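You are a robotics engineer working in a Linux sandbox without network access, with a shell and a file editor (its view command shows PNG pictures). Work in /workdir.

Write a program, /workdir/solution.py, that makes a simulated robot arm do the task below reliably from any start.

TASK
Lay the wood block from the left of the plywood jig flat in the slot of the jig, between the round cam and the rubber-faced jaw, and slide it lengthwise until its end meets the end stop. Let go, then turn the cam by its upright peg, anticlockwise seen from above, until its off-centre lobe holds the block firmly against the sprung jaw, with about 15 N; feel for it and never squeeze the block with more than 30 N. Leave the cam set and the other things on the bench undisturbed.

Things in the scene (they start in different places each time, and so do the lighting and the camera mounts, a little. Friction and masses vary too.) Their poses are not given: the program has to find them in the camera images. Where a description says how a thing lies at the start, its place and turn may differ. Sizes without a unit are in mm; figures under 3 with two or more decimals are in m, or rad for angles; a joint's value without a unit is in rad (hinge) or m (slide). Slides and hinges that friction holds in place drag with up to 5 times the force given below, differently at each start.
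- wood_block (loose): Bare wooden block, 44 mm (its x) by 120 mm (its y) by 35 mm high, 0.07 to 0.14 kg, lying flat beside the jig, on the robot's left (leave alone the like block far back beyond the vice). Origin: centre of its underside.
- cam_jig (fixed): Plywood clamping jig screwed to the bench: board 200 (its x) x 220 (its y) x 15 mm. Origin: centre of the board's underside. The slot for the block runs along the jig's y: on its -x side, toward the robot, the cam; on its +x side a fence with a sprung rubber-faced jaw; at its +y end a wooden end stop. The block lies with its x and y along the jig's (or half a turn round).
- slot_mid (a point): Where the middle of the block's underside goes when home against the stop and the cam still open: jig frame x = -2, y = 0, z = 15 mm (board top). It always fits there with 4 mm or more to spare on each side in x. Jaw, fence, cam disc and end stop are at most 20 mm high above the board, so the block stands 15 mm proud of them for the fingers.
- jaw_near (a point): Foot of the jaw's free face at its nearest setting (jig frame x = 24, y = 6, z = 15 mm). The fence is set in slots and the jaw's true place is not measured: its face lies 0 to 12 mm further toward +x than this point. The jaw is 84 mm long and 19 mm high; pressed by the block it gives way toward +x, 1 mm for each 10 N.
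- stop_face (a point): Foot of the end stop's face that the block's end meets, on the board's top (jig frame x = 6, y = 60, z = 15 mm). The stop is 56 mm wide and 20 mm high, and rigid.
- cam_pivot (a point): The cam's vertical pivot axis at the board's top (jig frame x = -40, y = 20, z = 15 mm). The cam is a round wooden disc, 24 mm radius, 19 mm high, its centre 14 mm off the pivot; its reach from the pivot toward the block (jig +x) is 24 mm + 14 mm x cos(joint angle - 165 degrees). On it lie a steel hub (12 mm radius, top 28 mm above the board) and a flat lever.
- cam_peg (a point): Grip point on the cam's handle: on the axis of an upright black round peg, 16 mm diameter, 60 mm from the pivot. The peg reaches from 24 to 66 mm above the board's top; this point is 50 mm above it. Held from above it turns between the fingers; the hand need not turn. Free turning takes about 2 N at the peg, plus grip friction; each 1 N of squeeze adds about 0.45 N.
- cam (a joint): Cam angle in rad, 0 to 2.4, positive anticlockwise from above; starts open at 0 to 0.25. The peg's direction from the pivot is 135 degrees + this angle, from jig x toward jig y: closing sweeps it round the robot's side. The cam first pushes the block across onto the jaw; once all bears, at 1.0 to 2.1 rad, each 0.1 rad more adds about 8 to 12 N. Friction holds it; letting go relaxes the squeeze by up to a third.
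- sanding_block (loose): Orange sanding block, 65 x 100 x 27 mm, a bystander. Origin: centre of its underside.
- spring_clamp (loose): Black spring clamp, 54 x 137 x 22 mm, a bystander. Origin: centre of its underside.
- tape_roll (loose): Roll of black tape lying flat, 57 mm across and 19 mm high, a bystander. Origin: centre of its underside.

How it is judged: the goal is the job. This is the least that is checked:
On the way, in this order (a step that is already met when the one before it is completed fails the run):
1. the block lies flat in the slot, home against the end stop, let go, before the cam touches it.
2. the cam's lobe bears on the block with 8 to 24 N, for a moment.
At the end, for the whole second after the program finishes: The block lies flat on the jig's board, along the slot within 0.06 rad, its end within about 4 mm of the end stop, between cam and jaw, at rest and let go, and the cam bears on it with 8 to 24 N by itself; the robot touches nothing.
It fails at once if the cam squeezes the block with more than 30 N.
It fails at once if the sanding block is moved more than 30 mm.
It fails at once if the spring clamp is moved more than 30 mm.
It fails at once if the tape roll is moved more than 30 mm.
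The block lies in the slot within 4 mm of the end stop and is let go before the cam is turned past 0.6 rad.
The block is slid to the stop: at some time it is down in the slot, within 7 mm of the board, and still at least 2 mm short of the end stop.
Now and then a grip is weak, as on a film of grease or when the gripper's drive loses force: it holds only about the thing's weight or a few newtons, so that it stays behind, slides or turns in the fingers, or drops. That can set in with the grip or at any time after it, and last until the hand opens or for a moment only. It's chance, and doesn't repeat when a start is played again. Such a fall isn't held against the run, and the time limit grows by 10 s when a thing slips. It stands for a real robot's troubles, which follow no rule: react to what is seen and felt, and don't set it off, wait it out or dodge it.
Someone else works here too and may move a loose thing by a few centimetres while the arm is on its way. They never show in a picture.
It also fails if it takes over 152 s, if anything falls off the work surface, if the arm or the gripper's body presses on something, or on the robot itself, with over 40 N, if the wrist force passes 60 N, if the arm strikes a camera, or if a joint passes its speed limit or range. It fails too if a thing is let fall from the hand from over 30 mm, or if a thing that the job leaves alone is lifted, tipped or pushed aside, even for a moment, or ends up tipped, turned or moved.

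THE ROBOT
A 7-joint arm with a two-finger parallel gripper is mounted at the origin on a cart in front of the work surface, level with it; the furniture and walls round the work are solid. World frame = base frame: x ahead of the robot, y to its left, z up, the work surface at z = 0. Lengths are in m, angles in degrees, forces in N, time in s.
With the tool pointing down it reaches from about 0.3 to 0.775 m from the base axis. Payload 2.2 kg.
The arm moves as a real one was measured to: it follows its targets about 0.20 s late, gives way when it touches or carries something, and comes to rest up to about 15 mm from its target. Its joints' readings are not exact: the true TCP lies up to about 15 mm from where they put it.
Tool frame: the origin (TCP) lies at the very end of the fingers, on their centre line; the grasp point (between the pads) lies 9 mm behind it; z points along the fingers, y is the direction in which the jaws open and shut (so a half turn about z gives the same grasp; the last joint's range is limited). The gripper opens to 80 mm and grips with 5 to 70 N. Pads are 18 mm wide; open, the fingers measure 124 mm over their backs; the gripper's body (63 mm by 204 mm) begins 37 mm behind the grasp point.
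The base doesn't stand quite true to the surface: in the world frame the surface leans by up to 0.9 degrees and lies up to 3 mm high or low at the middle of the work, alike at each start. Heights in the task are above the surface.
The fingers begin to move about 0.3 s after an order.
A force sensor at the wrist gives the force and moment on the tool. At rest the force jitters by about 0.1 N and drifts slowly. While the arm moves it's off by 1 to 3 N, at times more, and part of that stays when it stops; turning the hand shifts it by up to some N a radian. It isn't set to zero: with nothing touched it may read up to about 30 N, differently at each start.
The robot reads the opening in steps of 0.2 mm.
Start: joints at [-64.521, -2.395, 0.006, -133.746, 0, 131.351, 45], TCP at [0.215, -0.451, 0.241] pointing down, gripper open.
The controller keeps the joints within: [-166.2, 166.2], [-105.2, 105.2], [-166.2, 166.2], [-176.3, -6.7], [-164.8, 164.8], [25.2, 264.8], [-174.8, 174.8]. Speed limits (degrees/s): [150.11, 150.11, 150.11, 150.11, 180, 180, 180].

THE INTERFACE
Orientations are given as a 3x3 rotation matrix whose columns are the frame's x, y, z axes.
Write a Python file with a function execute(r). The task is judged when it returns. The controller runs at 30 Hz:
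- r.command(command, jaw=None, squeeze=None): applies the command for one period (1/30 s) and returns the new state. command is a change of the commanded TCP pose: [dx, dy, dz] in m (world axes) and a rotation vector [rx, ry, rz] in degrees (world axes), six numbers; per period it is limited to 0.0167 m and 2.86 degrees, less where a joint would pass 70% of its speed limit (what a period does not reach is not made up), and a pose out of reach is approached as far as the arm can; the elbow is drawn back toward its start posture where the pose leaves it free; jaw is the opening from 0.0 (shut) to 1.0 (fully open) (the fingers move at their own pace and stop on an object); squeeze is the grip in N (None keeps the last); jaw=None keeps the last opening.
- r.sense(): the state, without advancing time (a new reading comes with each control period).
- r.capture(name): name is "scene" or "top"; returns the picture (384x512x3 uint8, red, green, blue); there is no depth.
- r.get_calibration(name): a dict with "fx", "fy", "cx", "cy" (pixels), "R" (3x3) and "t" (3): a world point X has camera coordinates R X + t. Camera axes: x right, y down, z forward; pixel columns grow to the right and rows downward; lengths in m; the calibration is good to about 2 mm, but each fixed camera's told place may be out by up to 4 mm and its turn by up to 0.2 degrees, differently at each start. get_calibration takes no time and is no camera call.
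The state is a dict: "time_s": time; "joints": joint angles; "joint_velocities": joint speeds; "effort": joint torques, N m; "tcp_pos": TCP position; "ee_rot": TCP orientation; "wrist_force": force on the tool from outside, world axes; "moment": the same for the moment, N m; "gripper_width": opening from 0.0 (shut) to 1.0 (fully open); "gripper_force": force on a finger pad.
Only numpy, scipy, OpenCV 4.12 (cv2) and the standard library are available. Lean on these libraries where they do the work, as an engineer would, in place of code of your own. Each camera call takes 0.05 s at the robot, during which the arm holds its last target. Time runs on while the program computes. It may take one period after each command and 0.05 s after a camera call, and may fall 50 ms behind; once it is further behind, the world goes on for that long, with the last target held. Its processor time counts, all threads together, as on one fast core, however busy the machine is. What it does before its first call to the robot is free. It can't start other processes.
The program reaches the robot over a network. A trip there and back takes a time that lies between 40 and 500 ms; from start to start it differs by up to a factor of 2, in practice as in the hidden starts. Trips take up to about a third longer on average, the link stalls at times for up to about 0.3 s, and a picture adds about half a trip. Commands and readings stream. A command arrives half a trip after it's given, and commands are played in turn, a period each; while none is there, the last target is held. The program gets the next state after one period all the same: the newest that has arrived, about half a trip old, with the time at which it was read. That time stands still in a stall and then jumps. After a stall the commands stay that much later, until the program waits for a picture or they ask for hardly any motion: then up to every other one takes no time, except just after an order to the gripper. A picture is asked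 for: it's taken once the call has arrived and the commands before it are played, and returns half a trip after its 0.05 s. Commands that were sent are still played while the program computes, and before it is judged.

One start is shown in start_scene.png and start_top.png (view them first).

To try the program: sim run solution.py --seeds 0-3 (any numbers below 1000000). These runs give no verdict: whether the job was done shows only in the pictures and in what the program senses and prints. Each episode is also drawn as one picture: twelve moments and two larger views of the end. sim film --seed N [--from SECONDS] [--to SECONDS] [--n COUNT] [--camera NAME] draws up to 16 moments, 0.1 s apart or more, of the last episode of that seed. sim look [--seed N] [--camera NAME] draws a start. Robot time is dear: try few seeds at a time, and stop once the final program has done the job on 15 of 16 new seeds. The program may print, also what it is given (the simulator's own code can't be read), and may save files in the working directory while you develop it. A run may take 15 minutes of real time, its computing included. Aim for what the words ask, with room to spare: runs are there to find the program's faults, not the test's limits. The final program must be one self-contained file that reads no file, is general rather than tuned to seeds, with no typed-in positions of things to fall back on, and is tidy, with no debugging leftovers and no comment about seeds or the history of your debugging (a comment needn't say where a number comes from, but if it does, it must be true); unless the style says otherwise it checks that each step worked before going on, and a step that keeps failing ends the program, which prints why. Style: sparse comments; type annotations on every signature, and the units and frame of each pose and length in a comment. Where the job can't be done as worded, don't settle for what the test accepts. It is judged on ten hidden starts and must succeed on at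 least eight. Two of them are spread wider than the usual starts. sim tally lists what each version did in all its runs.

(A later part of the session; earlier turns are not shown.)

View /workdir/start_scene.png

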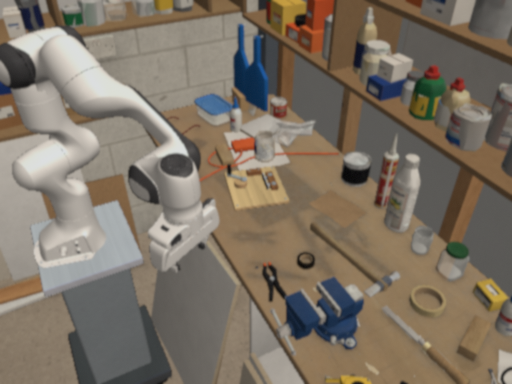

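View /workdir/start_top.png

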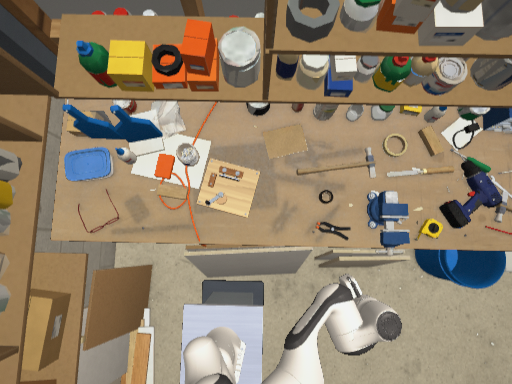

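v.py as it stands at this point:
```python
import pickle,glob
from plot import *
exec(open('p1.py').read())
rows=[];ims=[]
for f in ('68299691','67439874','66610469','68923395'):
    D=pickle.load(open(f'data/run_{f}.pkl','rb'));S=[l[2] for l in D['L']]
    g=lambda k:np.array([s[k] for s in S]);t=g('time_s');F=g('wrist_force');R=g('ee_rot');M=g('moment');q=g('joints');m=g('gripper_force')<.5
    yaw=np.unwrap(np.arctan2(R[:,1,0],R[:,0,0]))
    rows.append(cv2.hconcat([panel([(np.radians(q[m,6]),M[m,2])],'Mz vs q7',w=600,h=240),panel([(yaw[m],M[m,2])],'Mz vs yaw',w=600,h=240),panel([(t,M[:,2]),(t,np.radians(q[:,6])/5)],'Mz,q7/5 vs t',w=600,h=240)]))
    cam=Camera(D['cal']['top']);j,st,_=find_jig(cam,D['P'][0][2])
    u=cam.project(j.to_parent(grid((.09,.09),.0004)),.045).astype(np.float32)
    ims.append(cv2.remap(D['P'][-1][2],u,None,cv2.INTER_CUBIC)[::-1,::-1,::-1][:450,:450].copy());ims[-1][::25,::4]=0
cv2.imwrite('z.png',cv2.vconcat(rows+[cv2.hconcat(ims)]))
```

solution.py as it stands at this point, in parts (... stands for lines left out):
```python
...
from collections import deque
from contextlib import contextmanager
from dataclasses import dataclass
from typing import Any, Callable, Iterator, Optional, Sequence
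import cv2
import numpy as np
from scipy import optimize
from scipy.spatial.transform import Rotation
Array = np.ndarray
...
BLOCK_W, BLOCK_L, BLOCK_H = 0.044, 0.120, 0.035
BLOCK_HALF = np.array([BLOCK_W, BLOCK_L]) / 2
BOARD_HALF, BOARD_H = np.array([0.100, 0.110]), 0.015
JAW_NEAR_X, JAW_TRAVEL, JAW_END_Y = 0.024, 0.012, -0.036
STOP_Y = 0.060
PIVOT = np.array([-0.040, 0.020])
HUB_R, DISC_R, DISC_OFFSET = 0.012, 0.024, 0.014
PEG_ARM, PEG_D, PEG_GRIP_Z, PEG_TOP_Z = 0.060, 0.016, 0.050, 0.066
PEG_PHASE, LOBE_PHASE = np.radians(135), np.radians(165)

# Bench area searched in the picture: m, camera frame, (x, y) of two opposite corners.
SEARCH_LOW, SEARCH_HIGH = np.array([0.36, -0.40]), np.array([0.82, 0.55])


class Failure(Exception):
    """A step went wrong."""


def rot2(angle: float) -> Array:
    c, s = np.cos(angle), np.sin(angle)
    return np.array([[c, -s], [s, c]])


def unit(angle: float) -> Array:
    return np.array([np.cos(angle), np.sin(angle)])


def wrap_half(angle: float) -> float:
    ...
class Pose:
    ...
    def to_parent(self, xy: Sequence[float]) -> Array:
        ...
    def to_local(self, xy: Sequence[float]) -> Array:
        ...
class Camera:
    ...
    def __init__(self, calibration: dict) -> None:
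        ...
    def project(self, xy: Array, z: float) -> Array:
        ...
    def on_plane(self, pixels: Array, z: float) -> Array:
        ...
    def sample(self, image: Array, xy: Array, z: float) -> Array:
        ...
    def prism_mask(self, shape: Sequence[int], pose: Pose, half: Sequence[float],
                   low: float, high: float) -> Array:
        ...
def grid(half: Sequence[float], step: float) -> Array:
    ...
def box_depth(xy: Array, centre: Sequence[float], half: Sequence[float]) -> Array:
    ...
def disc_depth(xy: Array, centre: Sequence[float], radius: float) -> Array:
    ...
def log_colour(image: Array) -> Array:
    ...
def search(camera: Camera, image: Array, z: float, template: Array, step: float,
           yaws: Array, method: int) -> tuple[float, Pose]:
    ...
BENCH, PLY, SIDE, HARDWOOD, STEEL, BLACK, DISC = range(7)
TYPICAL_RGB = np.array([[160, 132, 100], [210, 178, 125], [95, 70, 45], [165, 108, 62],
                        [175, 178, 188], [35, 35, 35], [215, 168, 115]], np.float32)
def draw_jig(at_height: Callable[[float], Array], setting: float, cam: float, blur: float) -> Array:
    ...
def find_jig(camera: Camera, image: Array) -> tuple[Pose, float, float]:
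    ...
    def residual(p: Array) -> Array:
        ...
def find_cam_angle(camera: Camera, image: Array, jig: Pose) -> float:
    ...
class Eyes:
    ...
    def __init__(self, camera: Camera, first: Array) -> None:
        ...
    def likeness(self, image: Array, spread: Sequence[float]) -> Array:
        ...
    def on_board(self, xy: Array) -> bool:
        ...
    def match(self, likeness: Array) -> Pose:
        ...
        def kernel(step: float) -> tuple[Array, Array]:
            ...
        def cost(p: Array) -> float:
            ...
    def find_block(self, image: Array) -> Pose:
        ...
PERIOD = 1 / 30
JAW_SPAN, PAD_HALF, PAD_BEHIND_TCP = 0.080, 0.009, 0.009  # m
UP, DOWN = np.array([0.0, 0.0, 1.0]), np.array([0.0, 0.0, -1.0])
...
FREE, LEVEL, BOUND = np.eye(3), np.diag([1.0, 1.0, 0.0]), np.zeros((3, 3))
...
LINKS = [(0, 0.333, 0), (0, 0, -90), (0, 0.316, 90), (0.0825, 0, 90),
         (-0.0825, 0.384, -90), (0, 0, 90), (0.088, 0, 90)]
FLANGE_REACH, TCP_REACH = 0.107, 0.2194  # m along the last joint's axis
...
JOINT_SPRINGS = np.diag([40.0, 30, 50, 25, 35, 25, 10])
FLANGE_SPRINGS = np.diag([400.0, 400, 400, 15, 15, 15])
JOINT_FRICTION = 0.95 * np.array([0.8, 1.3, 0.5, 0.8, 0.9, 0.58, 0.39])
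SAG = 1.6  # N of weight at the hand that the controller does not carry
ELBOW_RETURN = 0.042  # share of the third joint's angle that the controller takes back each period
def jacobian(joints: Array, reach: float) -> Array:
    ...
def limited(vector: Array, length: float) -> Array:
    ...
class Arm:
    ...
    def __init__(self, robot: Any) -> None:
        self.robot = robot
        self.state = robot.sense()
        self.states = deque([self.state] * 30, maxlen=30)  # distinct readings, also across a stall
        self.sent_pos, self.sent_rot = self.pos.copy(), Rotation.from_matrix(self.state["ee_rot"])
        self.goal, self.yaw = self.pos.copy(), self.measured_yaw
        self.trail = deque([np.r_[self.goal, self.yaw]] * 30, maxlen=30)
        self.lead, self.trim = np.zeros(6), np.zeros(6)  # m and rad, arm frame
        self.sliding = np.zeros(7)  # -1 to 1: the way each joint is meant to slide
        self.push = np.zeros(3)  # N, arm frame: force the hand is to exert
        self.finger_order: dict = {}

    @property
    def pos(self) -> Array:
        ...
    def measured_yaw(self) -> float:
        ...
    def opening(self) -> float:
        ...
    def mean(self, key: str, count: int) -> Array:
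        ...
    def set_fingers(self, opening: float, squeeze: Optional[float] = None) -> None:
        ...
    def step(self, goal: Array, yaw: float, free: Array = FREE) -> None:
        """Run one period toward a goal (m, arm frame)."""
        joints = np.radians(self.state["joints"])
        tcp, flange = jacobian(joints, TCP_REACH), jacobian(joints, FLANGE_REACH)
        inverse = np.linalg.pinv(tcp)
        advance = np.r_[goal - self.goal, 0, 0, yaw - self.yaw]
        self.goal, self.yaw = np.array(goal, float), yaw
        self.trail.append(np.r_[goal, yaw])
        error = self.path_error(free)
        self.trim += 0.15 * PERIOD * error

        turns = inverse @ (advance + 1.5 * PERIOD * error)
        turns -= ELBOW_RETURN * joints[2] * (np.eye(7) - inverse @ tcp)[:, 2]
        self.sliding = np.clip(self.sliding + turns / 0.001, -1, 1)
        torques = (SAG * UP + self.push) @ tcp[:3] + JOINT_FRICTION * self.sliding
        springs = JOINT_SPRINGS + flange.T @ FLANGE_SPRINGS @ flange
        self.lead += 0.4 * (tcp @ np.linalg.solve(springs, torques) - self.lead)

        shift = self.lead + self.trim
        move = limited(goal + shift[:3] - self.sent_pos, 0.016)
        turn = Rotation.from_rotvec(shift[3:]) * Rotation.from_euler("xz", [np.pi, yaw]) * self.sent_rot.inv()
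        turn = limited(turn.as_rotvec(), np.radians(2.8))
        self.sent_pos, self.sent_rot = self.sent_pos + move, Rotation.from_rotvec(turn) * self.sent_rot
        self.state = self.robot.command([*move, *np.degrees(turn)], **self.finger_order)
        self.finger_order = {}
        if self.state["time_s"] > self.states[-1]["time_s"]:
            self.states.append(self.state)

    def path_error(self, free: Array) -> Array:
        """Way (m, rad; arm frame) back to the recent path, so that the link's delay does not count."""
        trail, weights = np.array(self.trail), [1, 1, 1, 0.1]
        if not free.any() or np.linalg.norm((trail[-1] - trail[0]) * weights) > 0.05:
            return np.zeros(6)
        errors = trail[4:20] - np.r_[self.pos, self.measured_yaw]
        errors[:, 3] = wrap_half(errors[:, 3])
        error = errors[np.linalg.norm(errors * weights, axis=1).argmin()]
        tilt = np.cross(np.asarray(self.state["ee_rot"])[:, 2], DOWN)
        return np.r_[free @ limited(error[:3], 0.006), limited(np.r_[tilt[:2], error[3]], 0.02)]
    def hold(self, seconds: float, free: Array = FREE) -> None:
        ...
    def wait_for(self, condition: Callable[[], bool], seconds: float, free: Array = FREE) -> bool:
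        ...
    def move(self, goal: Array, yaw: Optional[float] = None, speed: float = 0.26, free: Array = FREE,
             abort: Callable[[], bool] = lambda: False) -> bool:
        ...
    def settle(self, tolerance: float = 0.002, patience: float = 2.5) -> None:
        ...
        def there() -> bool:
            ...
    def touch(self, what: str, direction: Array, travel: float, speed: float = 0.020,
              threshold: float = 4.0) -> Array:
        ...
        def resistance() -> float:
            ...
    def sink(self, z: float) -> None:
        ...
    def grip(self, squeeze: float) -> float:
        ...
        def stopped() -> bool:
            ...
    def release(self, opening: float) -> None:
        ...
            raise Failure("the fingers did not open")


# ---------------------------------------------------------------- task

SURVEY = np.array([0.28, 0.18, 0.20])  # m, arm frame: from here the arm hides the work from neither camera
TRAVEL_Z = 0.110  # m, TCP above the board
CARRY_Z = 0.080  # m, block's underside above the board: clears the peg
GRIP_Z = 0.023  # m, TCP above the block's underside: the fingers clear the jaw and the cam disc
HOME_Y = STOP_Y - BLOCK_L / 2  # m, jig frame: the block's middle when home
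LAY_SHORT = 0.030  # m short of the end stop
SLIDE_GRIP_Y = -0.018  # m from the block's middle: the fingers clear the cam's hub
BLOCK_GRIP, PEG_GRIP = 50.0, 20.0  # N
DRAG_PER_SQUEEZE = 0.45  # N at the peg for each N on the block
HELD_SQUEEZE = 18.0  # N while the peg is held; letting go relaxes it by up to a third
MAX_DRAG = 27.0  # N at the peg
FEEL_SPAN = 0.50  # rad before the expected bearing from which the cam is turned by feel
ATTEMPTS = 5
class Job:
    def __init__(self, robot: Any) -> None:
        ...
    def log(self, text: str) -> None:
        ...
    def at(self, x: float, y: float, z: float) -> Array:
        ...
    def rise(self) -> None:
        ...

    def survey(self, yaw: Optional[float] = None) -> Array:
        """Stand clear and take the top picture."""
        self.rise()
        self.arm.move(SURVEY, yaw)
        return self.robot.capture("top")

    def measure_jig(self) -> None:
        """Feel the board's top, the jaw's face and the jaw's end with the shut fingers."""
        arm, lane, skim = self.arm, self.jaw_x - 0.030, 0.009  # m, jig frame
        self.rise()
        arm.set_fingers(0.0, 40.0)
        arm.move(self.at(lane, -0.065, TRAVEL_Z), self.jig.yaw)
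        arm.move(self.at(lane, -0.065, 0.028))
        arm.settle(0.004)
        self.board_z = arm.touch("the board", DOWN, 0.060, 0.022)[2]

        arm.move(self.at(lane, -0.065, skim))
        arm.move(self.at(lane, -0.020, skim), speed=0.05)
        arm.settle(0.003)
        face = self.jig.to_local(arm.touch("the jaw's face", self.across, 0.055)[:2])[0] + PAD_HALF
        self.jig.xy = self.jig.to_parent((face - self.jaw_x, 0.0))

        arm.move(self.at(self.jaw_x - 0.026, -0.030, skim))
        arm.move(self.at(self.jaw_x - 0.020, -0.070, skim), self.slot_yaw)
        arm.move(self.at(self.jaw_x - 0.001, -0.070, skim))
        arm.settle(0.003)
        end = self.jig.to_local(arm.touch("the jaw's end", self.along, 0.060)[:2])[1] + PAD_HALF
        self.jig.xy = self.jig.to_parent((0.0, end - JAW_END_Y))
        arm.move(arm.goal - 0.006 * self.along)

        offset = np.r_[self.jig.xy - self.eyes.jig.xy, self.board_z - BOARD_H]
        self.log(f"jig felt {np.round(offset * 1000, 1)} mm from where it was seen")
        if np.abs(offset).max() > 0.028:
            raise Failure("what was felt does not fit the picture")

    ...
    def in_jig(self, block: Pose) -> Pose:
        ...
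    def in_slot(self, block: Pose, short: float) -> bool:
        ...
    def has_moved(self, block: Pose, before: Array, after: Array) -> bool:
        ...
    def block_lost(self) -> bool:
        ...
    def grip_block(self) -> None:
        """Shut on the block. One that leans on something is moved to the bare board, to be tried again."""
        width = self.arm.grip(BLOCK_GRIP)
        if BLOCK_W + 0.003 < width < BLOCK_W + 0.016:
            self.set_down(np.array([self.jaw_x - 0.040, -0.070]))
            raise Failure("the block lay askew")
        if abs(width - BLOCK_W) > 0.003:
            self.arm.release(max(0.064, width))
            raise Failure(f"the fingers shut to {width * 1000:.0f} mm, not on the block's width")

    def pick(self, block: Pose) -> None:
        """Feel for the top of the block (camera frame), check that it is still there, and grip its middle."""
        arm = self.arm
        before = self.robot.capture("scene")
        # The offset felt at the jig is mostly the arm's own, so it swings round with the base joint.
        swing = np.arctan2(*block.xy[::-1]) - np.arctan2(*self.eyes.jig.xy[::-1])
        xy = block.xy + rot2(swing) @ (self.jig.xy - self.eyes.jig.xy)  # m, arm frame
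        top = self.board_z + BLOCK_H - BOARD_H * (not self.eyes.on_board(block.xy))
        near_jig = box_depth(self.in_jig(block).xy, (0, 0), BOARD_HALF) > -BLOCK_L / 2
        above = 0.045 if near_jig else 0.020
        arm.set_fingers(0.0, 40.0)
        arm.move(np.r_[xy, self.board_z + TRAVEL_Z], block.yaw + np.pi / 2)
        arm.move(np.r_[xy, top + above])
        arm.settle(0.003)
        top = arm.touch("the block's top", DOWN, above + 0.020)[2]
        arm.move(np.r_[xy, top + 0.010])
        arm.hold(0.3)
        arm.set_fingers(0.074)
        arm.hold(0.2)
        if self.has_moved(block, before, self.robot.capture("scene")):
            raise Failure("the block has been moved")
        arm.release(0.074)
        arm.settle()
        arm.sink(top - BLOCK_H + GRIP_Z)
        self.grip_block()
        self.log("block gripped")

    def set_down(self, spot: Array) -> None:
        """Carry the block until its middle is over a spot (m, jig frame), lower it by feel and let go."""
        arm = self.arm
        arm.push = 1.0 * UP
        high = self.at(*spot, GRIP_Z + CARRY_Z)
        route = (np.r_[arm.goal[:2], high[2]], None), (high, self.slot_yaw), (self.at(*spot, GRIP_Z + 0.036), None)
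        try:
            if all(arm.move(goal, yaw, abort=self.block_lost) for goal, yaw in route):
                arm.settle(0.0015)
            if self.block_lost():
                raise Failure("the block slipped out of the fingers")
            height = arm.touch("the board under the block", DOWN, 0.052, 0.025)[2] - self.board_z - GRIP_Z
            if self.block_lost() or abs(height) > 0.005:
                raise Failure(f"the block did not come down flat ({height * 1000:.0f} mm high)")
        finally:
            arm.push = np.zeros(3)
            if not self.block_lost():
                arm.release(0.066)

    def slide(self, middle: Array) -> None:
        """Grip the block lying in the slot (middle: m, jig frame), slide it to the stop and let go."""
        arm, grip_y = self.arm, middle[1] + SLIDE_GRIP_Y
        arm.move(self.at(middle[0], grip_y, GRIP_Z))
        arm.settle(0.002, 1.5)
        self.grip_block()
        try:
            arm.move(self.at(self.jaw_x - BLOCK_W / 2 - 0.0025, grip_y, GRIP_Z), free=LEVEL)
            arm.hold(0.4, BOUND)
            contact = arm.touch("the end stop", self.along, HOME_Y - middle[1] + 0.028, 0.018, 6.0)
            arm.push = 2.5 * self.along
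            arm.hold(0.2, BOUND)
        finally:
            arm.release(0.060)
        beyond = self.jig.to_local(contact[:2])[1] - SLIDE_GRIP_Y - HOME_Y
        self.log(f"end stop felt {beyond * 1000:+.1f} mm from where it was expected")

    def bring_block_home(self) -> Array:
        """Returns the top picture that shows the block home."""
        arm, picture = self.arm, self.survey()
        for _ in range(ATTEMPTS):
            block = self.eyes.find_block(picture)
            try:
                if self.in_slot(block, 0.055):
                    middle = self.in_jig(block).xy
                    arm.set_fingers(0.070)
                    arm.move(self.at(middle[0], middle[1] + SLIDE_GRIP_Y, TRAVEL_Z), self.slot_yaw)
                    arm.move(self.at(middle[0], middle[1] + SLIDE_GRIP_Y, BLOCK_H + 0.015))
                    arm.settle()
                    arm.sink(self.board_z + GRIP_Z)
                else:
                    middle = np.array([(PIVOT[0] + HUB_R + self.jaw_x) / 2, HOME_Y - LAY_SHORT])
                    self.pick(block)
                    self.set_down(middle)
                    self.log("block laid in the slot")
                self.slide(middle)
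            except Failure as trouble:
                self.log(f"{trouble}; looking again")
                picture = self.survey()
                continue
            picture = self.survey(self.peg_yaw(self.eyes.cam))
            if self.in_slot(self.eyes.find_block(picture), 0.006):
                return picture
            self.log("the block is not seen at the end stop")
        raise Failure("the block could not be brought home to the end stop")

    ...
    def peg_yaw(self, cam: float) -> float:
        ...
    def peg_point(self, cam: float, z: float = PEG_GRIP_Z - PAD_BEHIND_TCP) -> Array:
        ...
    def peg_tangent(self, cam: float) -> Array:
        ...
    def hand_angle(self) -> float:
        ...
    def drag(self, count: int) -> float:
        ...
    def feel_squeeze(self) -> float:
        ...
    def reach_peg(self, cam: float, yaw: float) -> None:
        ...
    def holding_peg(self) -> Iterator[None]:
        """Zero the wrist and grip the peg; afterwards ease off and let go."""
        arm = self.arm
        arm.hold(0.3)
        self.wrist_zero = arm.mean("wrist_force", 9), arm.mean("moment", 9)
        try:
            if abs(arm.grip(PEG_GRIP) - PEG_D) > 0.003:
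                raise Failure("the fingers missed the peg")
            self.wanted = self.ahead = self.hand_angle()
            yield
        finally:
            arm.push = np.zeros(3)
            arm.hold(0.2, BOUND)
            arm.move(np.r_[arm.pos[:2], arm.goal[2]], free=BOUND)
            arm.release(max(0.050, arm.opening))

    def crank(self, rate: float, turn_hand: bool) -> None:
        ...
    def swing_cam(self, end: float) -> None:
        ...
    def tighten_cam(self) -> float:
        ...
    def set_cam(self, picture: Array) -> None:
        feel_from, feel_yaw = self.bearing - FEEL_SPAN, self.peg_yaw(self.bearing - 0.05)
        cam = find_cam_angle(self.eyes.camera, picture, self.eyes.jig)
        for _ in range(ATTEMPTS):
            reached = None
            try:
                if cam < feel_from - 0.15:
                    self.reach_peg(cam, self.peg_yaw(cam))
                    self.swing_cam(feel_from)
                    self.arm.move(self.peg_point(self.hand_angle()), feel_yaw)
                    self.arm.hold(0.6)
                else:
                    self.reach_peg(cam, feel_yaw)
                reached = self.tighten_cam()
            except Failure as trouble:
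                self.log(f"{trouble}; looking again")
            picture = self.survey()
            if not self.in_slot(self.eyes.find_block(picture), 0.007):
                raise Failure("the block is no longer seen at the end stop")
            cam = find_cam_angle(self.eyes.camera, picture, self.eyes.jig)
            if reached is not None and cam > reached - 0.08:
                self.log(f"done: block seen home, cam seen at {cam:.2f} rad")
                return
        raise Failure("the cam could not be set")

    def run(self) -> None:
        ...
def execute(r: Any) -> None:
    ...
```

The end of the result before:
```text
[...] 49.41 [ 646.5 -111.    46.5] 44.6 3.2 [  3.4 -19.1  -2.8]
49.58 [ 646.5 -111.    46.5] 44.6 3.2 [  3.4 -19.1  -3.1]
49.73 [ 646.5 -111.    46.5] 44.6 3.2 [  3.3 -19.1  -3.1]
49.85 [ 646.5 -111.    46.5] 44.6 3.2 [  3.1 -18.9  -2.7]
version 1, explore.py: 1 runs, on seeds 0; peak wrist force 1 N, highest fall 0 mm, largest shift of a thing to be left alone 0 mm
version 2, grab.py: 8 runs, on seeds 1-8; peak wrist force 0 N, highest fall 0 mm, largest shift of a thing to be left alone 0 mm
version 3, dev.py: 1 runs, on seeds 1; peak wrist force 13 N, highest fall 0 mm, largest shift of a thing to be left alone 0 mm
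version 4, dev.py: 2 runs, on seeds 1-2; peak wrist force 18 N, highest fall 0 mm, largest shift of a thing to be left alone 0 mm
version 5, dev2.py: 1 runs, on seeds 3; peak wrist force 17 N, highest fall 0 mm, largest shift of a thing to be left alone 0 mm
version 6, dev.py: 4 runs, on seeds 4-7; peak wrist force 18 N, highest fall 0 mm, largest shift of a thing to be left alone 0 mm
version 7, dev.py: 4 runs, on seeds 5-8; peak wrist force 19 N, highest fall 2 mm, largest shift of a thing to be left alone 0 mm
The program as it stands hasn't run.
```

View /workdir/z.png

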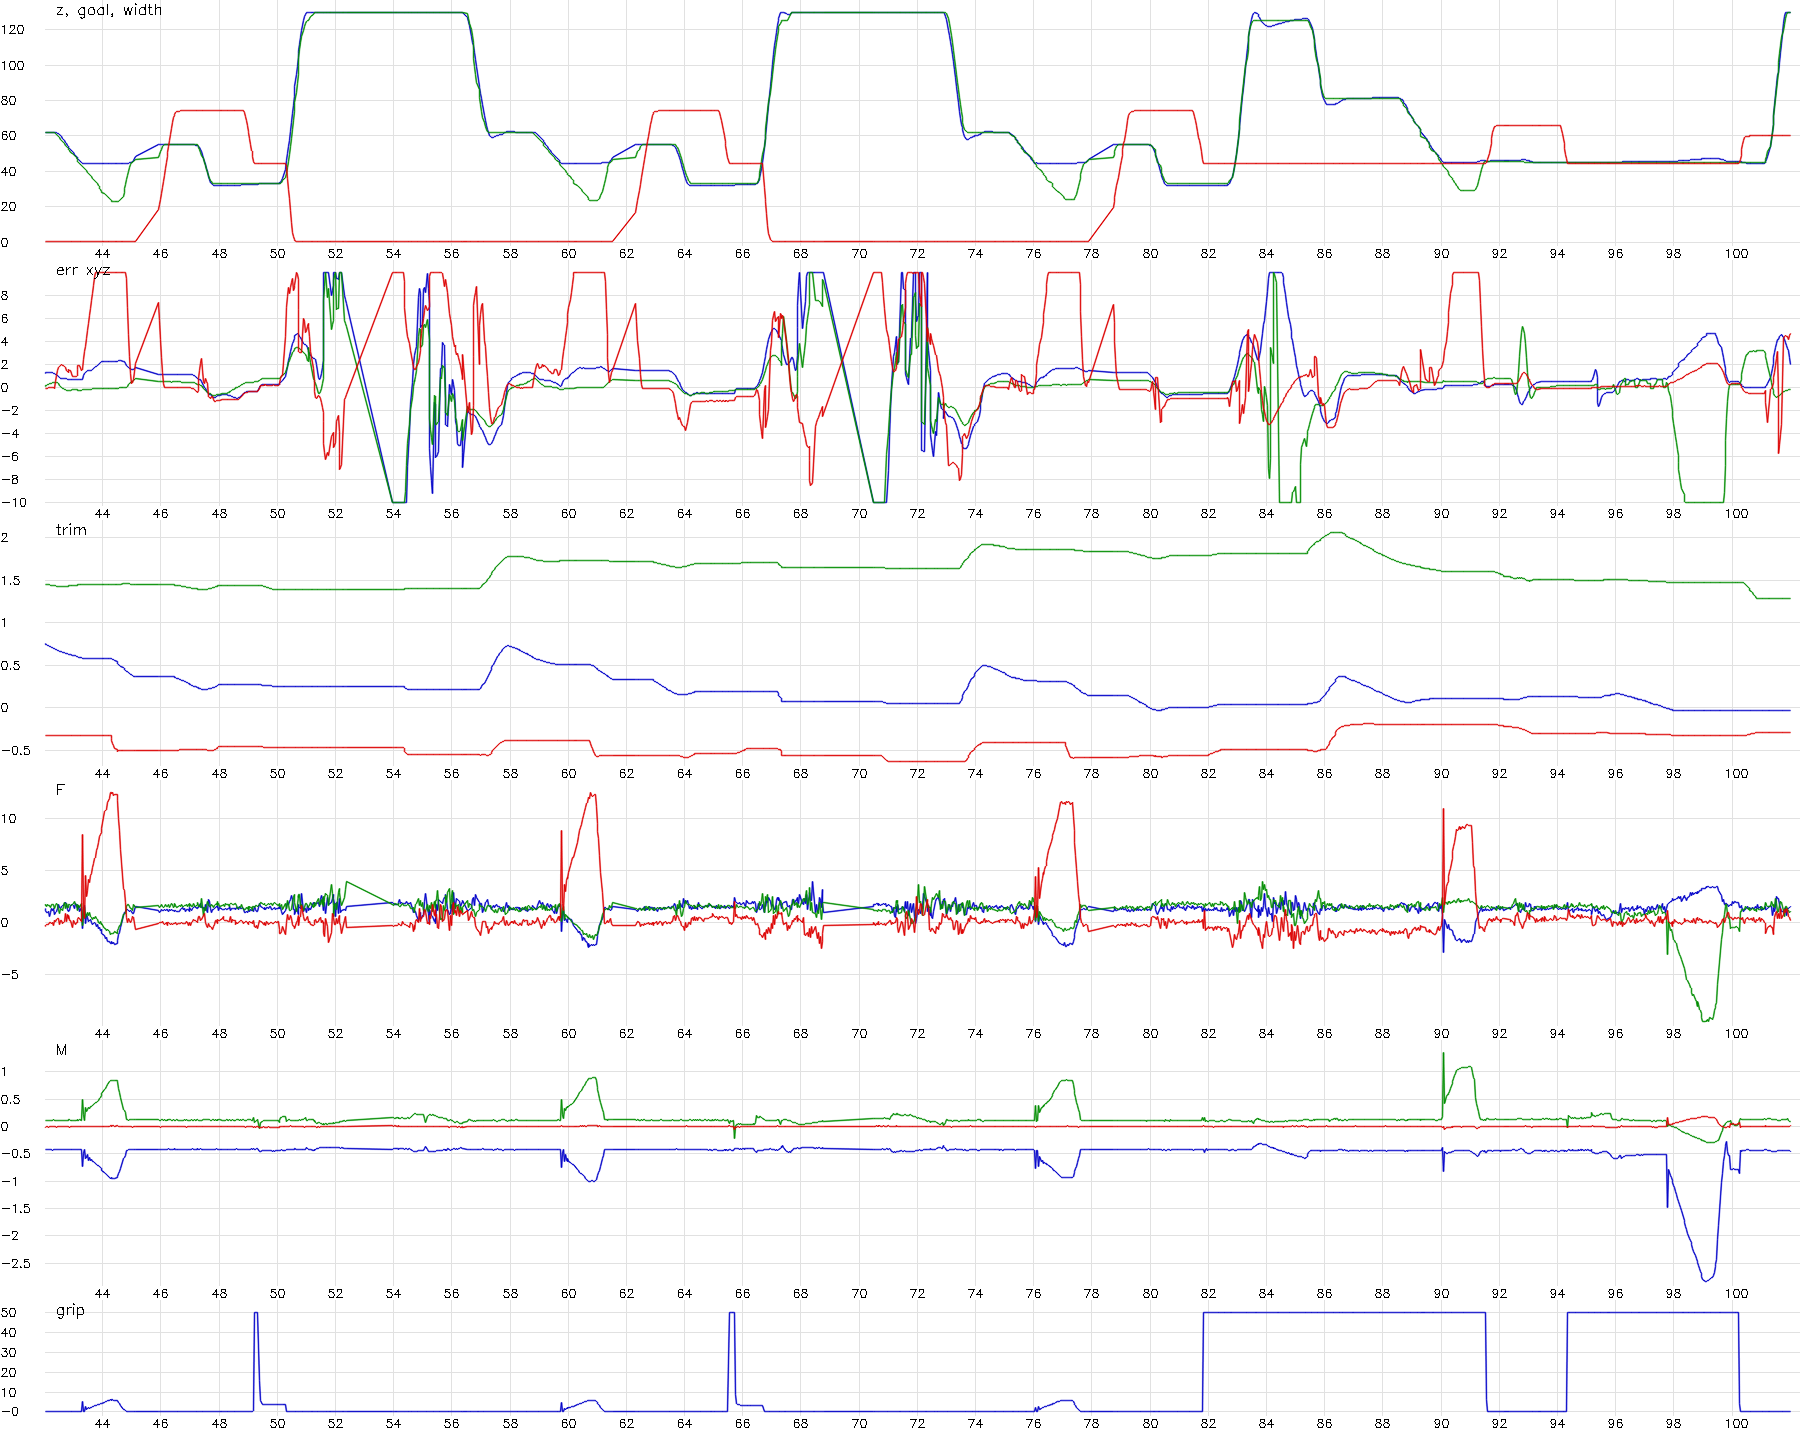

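```bash
cd /workdir; python3 - <<'E'
s=open('p1.py').read()
def R(a,b):
    global s
    assert s.count(a)==1,a
    s=s.replace(a,b)
R('''    """A step went wrong."""
''','''    """A step went wrong."""


class WeakGrip(Failure):
    """The fingers no longer press as they were told to."""
''')
open('p1.py','w').write(s)
s=open('p2.py').read()
R("        self.finger_order: dict = {}\n","        self.finger_order: dict = {}\n        self.firm_grip = 0.0  # N: with less on the pads, a step raises WeakGrip\n")
R('''            self.states.append(self.state)
''','''            self.states.append(self.state)
        if self.firm_grip and self.mean("gripper_force", 2) < self.firm_grip:
            raise WeakGrip("the grip has gone weak")

    @contextmanager
    def watching_grip(self, squeeze: float) -> Iterator[None]:
        self.firm_grip = 0.4 * squeeze
        try:
            yield
        finally:
            self.firm_grip = 0.0
''')
R('''    def measure_jig(''','''    def regripping(self, action: Callable[[], Any]) -> Any:
        """Run an action that grips and lets go, and run it again if its grip went weak."""
        for _ in range(ATTEMPTS):
            try:
                return action()
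            except WeakGrip as trouble:
                self.log(f"{trouble}; gripping again")
        raise Failure("the grip keeps going weak")

    def measure_jig(''')
R('''        arm.sink(top - BLOCK_H + GRIP_Z)
        self.grip_block()
        self.log("block gripped")
''','''        self.regripping(lambda: self.lift(top - BLOCK_H + GRIP_Z))
        self.log("block lifted")

    def lift(self, z: float) -> None:
        """Grip the block under the open fingers at a TCP height (m, arm frame) and raise it."""
        arm = self.arm
        arm.sink(z)
        self.grip_block()
        spot = arm.goal
        arm.push = 1.0 * UP
        try:
            with arm.watching_grip(BLOCK_GRIP):
                arm.move(np.r_[spot[:2], self.board_z + GRIP_Z + CARRY_Z])
        except WeakGrip:
            arm.push = np.zeros(3)
            arm.move(spot + 0.022 * UP)
            arm.hold(0.5)
            arm.settle(0.004)
            if not self.block_lost():
                arm.move(spot)
                arm.settle(0.004, 1.5)
            arm.release(0.074)
            raise
''')
R('''            arm.move(self.at(self.jaw_x - BLOCK_W / 2 - 0.0025, grip_y, GRIP_Z), free=LEVEL)
            arm.hold(0.4, BOUND)
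            contact = arm.touch("the end stop", self.along, HOME_Y - middle[1] + 0.028, 0.018, 6.0)
''','''            with arm.watching_grip(BLOCK_GRIP):
                arm.move(self.at(self.jaw_x - BLOCK_W / 2 - 0.0025, grip_y, GRIP_Z), free=LEVEL)
                arm.hold(0.4, BOUND)
                contact = arm.touch("the end stop", self.along, HOME_Y - middle[1] + 0.028, 0.018, 6.0)
''')
R("            arm.release(0.060)\n","            arm.release(0.066)\n")
R('''        beyond = self.jig.to_local(contact[:2])[1] - SLIDE_GRIP_Y - HOME_Y
        self.log(f"end stop felt {beyond * 1000:+.1f} mm from where it was expected")
''','''        self.log(f"block met the end stop after {(self.jig.to_local(contact[:2])[1] - grip_y) * 1000:.0f} mm")
''')
R("                self.slide(middle)\n","                self.regripping(lambda: self.slide(middle))\n")
R("            yield\n        finally:\n            arm.push","            with arm.watching_grip(PEG_GRIP):\n                yield\n        finally:\n            arm.push")
R("            arm.release(max(0.050, arm.opening))\n","            arm.release(max(0.050, arm.opening))\n            arm.hold(0.3)\n")
R('''        arm.hold(0.3)
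        self.wrist_zero''','''        arm.hold(0.3)
        self.wrist_zero''')
R("self.swing_cam(feel_from)","self.regripping(lambda: self.swing_cam(feel_from))")
R("reached = self.tighten_cam()","reached = self.regripping(self.tighten_cam)")
R("            arm.release(max(0.050, arm.opening))\n            arm.hold(0.3)\n","            arm.release(max(0.050, arm.opening))\n")
R('''        route = (np.r_[arm.goal[:2], high[2]], None), (high, self.slot_yaw), (self.at(*spot, GRIP_Z + 0.036), None)
        try:
''','''        route = [(high, self.slot_yaw), (self.at(*spot, GRIP_Z + 0.036), None)]
        if arm.goal[2] < high[2] - 0.001:
            route.insert(0, (np.r_[arm.goal[:2], high[2]], None))
        try:
''')
open('p2.py','w').write(s)
E
cat > inject.py <<'E'

# development only: let go of the block part-way through the first carry
_sd=Job.set_down;_n=[0]
def _set_down(self,spot):
    if not hasattr(self,'dropped'):
        self.dropped=True;a=self.arm;frac=FRACS[int(self.eyes.first.sum())%len(FRACS)];print('drop at',frac)
        a.move(a.goal+frac*(self.at(*spot,GRIP_Z+CARRY_Z)-a.goal),a.yaw+frac*(self.slot_yaw-a.yaw));a.hold(.3);a.release(.06);a.set_fingers(0);a.hold(1.3)
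    _sd(self,spot)
Job.set_down=_set_down
Job.set_cam=lambda s,p:None
FRACS=[.6,.75,.85,.95]
E
mv data/run_* old/; cat p1.py p2.py > solution.py; cat solution.py wrap.py > dev.py; cat dev.py inject.py > dev2.py; sim run dev2.py --seeds 9-12
```

```text
seed 9: ran (106.53 s, 0.91 s of it while the program computed)
  peaks (forces smoothed over 0.04 s; joint_speed as a share of its limit): {'wrist_N': 13.25, 'joint_speed': 0.44}; upsets: ['wood_block was moved 22 mm at 24.9 s']
  printed:
      18.9 s  jig felt [ 2.2 -9.7  8.6] mm from where it was seen
          [seen [-98.8 424.4] -0.963 setting 8.5]
      30.4 s  the block has been moved; looking again
          [seen [-119.3  417.4] -0.948 setting 8.5]
      47.0 s  block lifted
    drop at 0.75
      51.3 s  the block slipped out of the fingers; looking again
          [seen [-41.6 102. ] 0.401 setting 8.5]
      67.6 s  the fingers shut to 36 mm, not on the block's width; looking again
          [seen [-39.8 103.1] 0.391 setting 8.5]
      84.7 s  the fingers shut to 36 mm, not on the block's width; looking again
          [seen [-38.9 104.5] 0.348 setting 8.5]
     101.7 s  the fingers shut to 36 mm, not on the block's width; looking again
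    Stopped: the block could not be brought home to the end stop
    data/run_67721585.pkl
seed 10: ran (120.74 s, 1.0 s of it while the program computed)
  peaks (forces smoothed over 0.04 s; joint_speed as a share of its limit): {'wrist_N': 16.66, 'joint_speed': 0.39}
  printed:
      19.6 s  jig felt [  7.1 -10.8   7.4] mm from where it was seen
          [seen [-254.9  260.7] -0.329 setting 5.3]
      40.2 s  the grip has gone weak; gripping again
      45.2 s  the grip has gone weak; gripping again
      48.3 s  block lifted
    drop at 0.6
      52.3 s  the block slipped out of the fingers; looking again
          [seen [-133.7  110.1] -0.387 setting 5.3]
      67.8 s  the fingers shut to 34 mm, not on the block's width; looking again
          [seen [-131.4  109.2] -0.386 setting 5.3]
      83.9 s  the fingers shut to 34 mm, not on the block's width; looking again
          [seen [-129.   108.6] -0.397 setting 5.3]
      99.8 s  the fingers shut to 34 mm, not on the block's width; looking again
          [seen [-127.4  107.8] -0.421 setting 5.3]
     116.1 s  the fingers shut to 34 mm, not on the block's width; looking again
    Stopped: the block could not be brought home to the end stop
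    data/run_75767300.pkl
seed 11: ran (124.07 s, 1.02 s of it while the program computed)
  peaks (forces smoothed over 0.04 s; joint_speed as a share of its limit): {'wrist_N': 18.7, 'joint_speed': 0.39}
  printed:
      21.0 s  jig felt [12.5 -8.3  6.5] mm from where it was seen
          [seen [-166.4  305.8] -0.073 setting 0.2]
      39.4 s  block lifted
    drop at 0.6
      43.6 s  the block slipped out of the fingers; looking again
          [seen [-40.7  99.7] 0.0 setting 0.2]
      62.0 s  the fingers shut to 35 mm, not on the block's width; looking again
          [seen [-40.8 100.2] -0.018 setting 0.2]
      81.1 s  the fingers shut to 35 mm, not on the block's width; looking again
          [seen [-40.6  99.8] -0.02 setting 0.2]
      99.9 s  the fingers shut to 35 mm, not on the block's width; looking again
          [seen [-40.3 100. ] -0.029 setting 0.2]
     118.8 s  the fingers shut to 35 mm, not on the block's width; looking again
    Stopped: the block could not be brought home to the end stop
    data/run_69712824.pkl
seed 12: ran (119.73 s, 1.05 s of it while the program computed)
  peaks (forces smoothed over 0.04 s; joint_speed as a share of its limit): {'wrist_N': 16.37, 'joint_speed': 0.56}
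  printed:
      19.8 s  jig felt [  7.5 -11.9   7.5] mm from where it was seen
          [seen [-288.4  380. ] 0.678 setting 2.3]
      38.0 s  block lifted
    drop at 0.75
      42.4 s  the block slipped out of the fingers; looking again
          [seen [-40.2  99.6] 0.136 setting 2.3]
      60.6 s  the fingers shut to 0 mm, not on the block's width; looking again
          [seen [-40.2 100.4] 0.119 setting 2.3]
      72.4 s  the block has been moved; looking again
          [seen [-21.6 102.4] 0.069 setting 2.3]
      90.4 s  block lifted
      96.2 s  the block did not come down flat (31 mm high); looking again
          [seen [  0.9 -34.7] 0.033 setting 2.3]
     113.7 s  block met the end stop after 36 mm
          [seen [ 2.5 -1.1] 0.004 setting 2.3]
    data/run_67245889.pkl
seed 9 drawn, picture: /workdir/pics/film_25_9.png
seed 10 drawn, picture: /workdir/pics/film_25_10.png
seed 11 drawn, picture: /workdir/pics/film_25_11.png
seed 12 drawn, picture: /workdir/pics/film_25_12.png
4 run
```

```bash
cd /workdir; cat > v.py <<'E'
import pickle,glob
exec(open('p1.py').read())
rows=[]
for f in ('67721585','75767300','69712824','67245889'):
    D=pickle.load(open(f'data/run_{f}.pkl','rb'));cam=Camera(D['cal']['top']);j,st,_=find_jig(cam,D['P'][0][2]);sc=Camera(D['cal']['scene'])
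    k=2 if f!='67721585' else 3;tops=[i for i,p in enumerate(D['P']) if p[0]=='top'];i=tops[k];row=[]
    for c,im in((cam,D['P'][i][2]),(sc,D['P'][i+1][2])):
        u=c.project(j.to_parent((-.04,.06)),.02).astype(int);row.append(cv2.resize(im[u[1]-30:u[1]+30,u[0]-40:u[0]+40,::-1],None,fx=6,fy=6,interpolation=cv2.INTER_CUBIC))
    rows.append(cv2.hconcat(row))
cv2.imwrite('z.png',cv2.vconcat([cv2.hconcat(rows[:2]),cv2.hconcat(rows[2:])]))
E
python3 v.py
```

View /workdir/z.png

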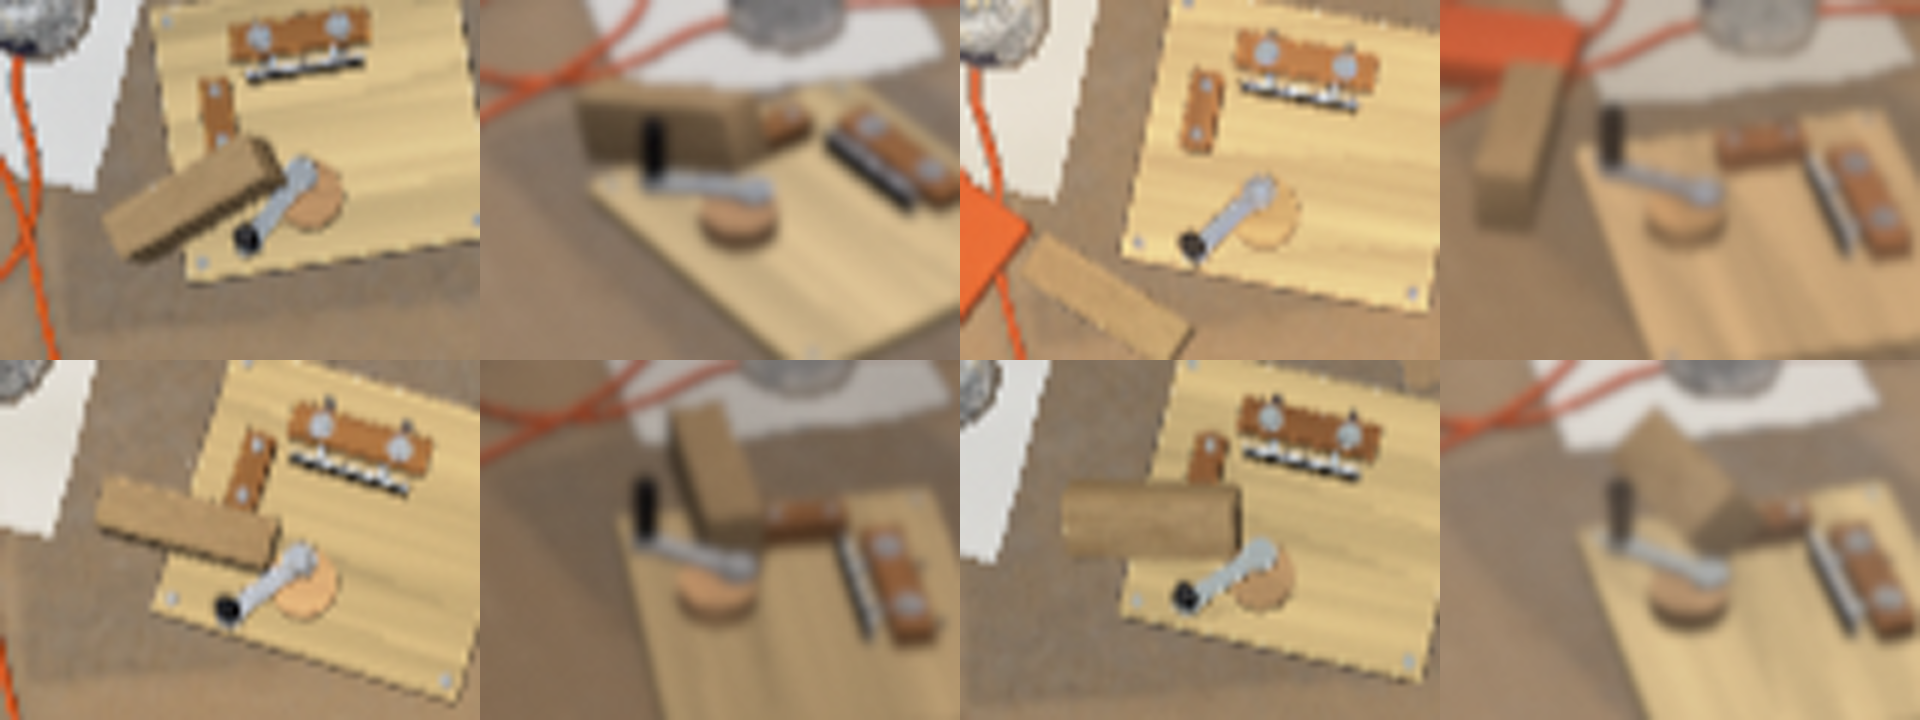

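```bash
cd /workdir; cat > v.py <<'E'
import pickle,glob
exec(open('p1.py').read())
rows=[]
for f in ('data/run_67721585','old/run_66610469'):
    D=pickle.load(open(f'{f}.pkl','rb'));row=[]
    for n,im in(('top',D['P'][0][2]),('scene',[p for p in D['P'] if p[0]=='scene'][0][2])):
        c=Camera(D['cal'][n]);C=np.array([.772,.175]);u=c.project(C,.05).astype(int);a=cv2.resize(im[u[1]-25:u[1]+25,u[0]-24:u[0]+24,::-1],None,fx=10,fy=10,interpolation=cv2.INTER_CUBIC)
        for z in(0.005,.11):
            p=c.project(C+.04*unit(np.linspace(0,6.3,40)).T,z);cv2.polylines(a,[((p-u+[24.5,25.5])*10).astype(np.int32)],True,(255,0,0))
        row.append(a)
    rows+=row
cv2.imwrite('z.png',cv2.hconcat(rows))
E
python3 v.py
```

View /workdir/z.png

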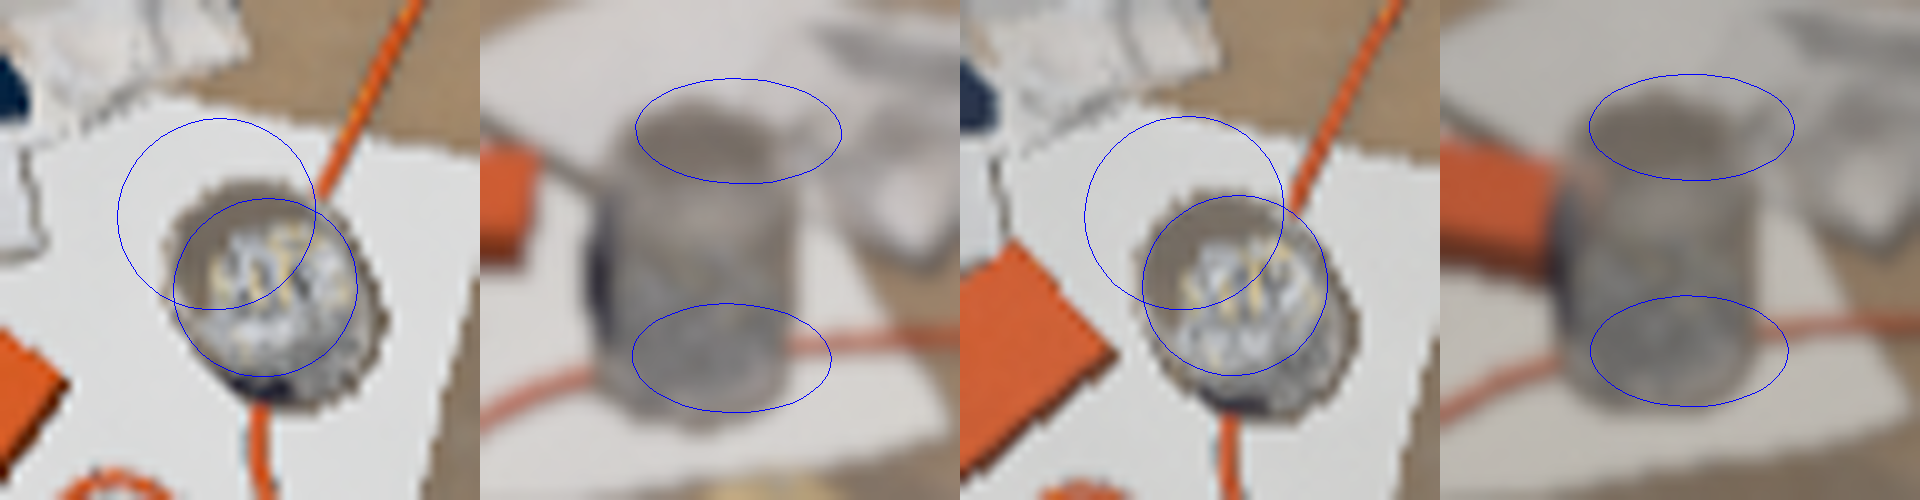

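```bash
cd /workdir; python3 - <<'E'
s=open('p2.py').read()
def R(a,b):
    global s
    assert s.count(a)==1,a
    s=s.replace(a,b)
R("CARRY_Z = 0.080  # m, block's underside above the board: clears the peg\n",
"""LOW_Z, HIGH_Z = 0.038, 0.080  # m, block's underside above the board: clears the cam's hub; clears its peg
LOW_REACH = 0.69  # m, arm frame x: the block is not carried low further back, where the bench is cluttered
GATE_Y = 0.145  # m, jig frame: the block's middle when it is about to pass over the end stop
""")
R("self.board_z + GRIP_Z + CARRY_Z])","self.board_z + GRIP_Z + LOW_Z])")
a=s.index("    def set_down");b=s.index("        try:\n            if all(")
s=s[:a]+'''    def route(self, spot: Array) -> list[tuple[Array, Optional[float]]]:
        """TCP positions (m, arm frame) and yaws that carry the block to over a spot (m, jig frame).

        Low and along the slot where there is room, since a block that slips there lands flat.
        """
        here, low, high = self.arm.goal[:2], GRIP_Z + LOW_Z, GRIP_Z + HIGH_Z
        far_corners = self.jig.to_parent((spot[0], GATE_Y) + BLOCK_HALF * [[1, 1], [1, -1]])
        if self.jig.to_local(here)[1] > GATE_Y and far_corners[:, 0].max() < LOW_REACH:
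            way = [(np.r_[here, self.board_z + low], None), (self.at(spot[0], GATE_Y, low), self.slot_yaw)]
        else:
            way = [(np.r_[here, self.board_z + high], None), (self.at(*spot, high), self.slot_yaw)]
        return way + [(self.at(*spot, low), None)]

    def set_down(self, spot: Array) -> None:
        """Carry the block until its middle is over a spot (m, jig frame), lower it by feel and let go."""
        arm = self.arm
        arm.push = 1.0 * UP
'''+s[b:]
R("for goal, yaw in route)","for goal, yaw in self.route(spot))")
R("DOWN, 0.052, 0.025","DOWN, LOW_Z + 0.016, 0.025")
R('''                arm.release(0.066)

    def slide''','''                arm.release(0.074)

    def slide''')
R('''        """Shut on the block. One that leans on something is moved to the bare board, to be tried again."""
        width = self.arm.grip(BLOCK_GRIP)
''','''        """Shut on the block. One that has fallen and does not lie flat is put where it will drop flat."""
        width = self.arm.grip(BLOCK_GRIP)
        if abs(width - BLOCK_H) < 0.003:
            self.log("the block is on its side; tipping it over the jaw's edge")
            self.set_down(np.array([self.jaw_x - 0.0045, -0.026]))
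            raise Failure("the block lay on its side")
''')
R('''            self.set_down(np.array([self.jaw_x - 0.040, -0.070]))
''','''            self.log("the block leans on something; moving it to the bare board")
            self.set_down(np.array([self.jaw_x - 0.040, -0.070]))
''')
open('p2.py','w').write(s)
E
cat > inject.py <<'E'

# development only: let go of the block part-way through the first carry
_sd=Job.set_down
def _set_down(self,spot):
    if not hasattr(self,'dropped'):
        self.dropped=True;a=self.arm;frac=FRACS[int(self.eyes.first.sum())%len(FRACS)];print('drop at',frac)
        a.move(np.r_[a.goal[:2],self.board_z+GRIP_Z+HIGH_Z])
        a.move(a.goal+frac*(self.at(*spot,GRIP_Z+HIGH_Z)-a.goal),a.yaw+frac*(self.slot_yaw-a.yaw));a.hold(.3);a.release(.06);a.set_fingers(0);a.hold(1.3)
    _sd(self,spot)
Job.set_down=_set_down
Job.set_cam=lambda s,p:None
FRACS=[.6,.75,.85,.95]
E
mv data/run_* old/; cat p1.py p2.py > solution.py; cat solution.py wrap.py > dev.py; cat dev.py inject.py > dev2.py; sim run dev2.py --seeds 9-11
```

```text
seed 9: ran (98.57 s, 0.97 s of it while the program computed)
  peaks (forces smoothed over 0.04 s; joint_speed as a share of its limit): {'wrist_N': 13.34, 'joint_speed': 0.55}; upsets: ['wood_block was moved 22 mm at 25.2 s']
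  printed:
      19.1 s  jig felt [ 2.2 -9.7  8.6] mm from where it was seen
          [seen [-99.  424.3] -0.967 setting 8.5]
      30.7 s  the block has been moved; looking again
          [seen [-119.3  417.5] -0.947 setting 8.5]
      47.1 s  block lifted
    drop at 0.75
      51.9 s  the block slipped out of the fingers; looking again
          [seen [-41.7 101.9] 0.4 setting 8.5]
      67.3 s  the block is on its side; tipping it over the jaw's edge
      75.3 s  the block did not come down flat (37 mm high); looking again
          [seen [ -7.4 -20.8] -0.066 setting 8.5]
      92.7 s  block met the end stop after 20 mm
          [seen [ 7.6 -1.5] -0.025 setting 8.5]
    data/run_67721585.pkl
seed 10: ran (84.29 s, 0.92 s of it while the program computed)
  peaks (forces smoothed over 0.04 s; joint_speed as a share of its limit): {'wrist_N': 16.66, 'joint_speed': 0.56}
  printed:
      19.6 s  jig felt [  7.1 -10.8   7.4] mm from where it was seen
          [seen [-254.9  260.7] -0.329 setting 5.3]
      36.5 s  block lifted
    drop at 0.6
      41.1 s  the block slipped out of the fingers; looking again
          [seen [-127.4  115.9] -0.499 setting 5.3]
      56.6 s  the block is on its side; tipping it over the jaw's edge
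      63.4 s  the block did not come down flat (30 mm high); looking again
          [seen [ -6.  -20.9] -0.052 setting 5.3]
      78.7 s  block met the end stop after 19 mm
          [seen [ 4.8 -2.2] -0.008 setting 5.3]
    data/run_75767300.pkl
seed 11: ran (91.96 s, 0.93 s of it while the program computed)
  peaks (forces smoothed over 0.04 s; joint_speed as a share of its limit): {'wrist_N': 18.73, 'joint_speed': 0.56}
  printed:
      21.4 s  jig felt [12.5 -8.3  6.6] mm from where it was seen
          [seen [-166.5  305.9] -0.077 setting 0.2]
      39.4 s  block lifted
    drop at 0.6
      44.0 s  the block slipped out of the fingers; looking again
          [seen [-39.6 100.3] -0.058 setting 0.2]
      61.3 s  the block is on its side; tipping it over the jaw's edge
      69.3 s  the block did not come down flat (30 mm high); looking again
          [seen [ -5.4 -25.9] -0.032 setting 0.2]
      86.0 s  block met the end stop after 24 mm
          [seen [-1.3 -3.2] 0.022 setting 0.2]
    data/run_69712824.pkl
seed 9 drawn, picture: /workdir/pics/film_28_9.png
seed 10 drawn, picture: /workdir/pics/film_28_10.png
seed 11 drawn, picture: /workdir/pics/film_28_11.png
3 run
```

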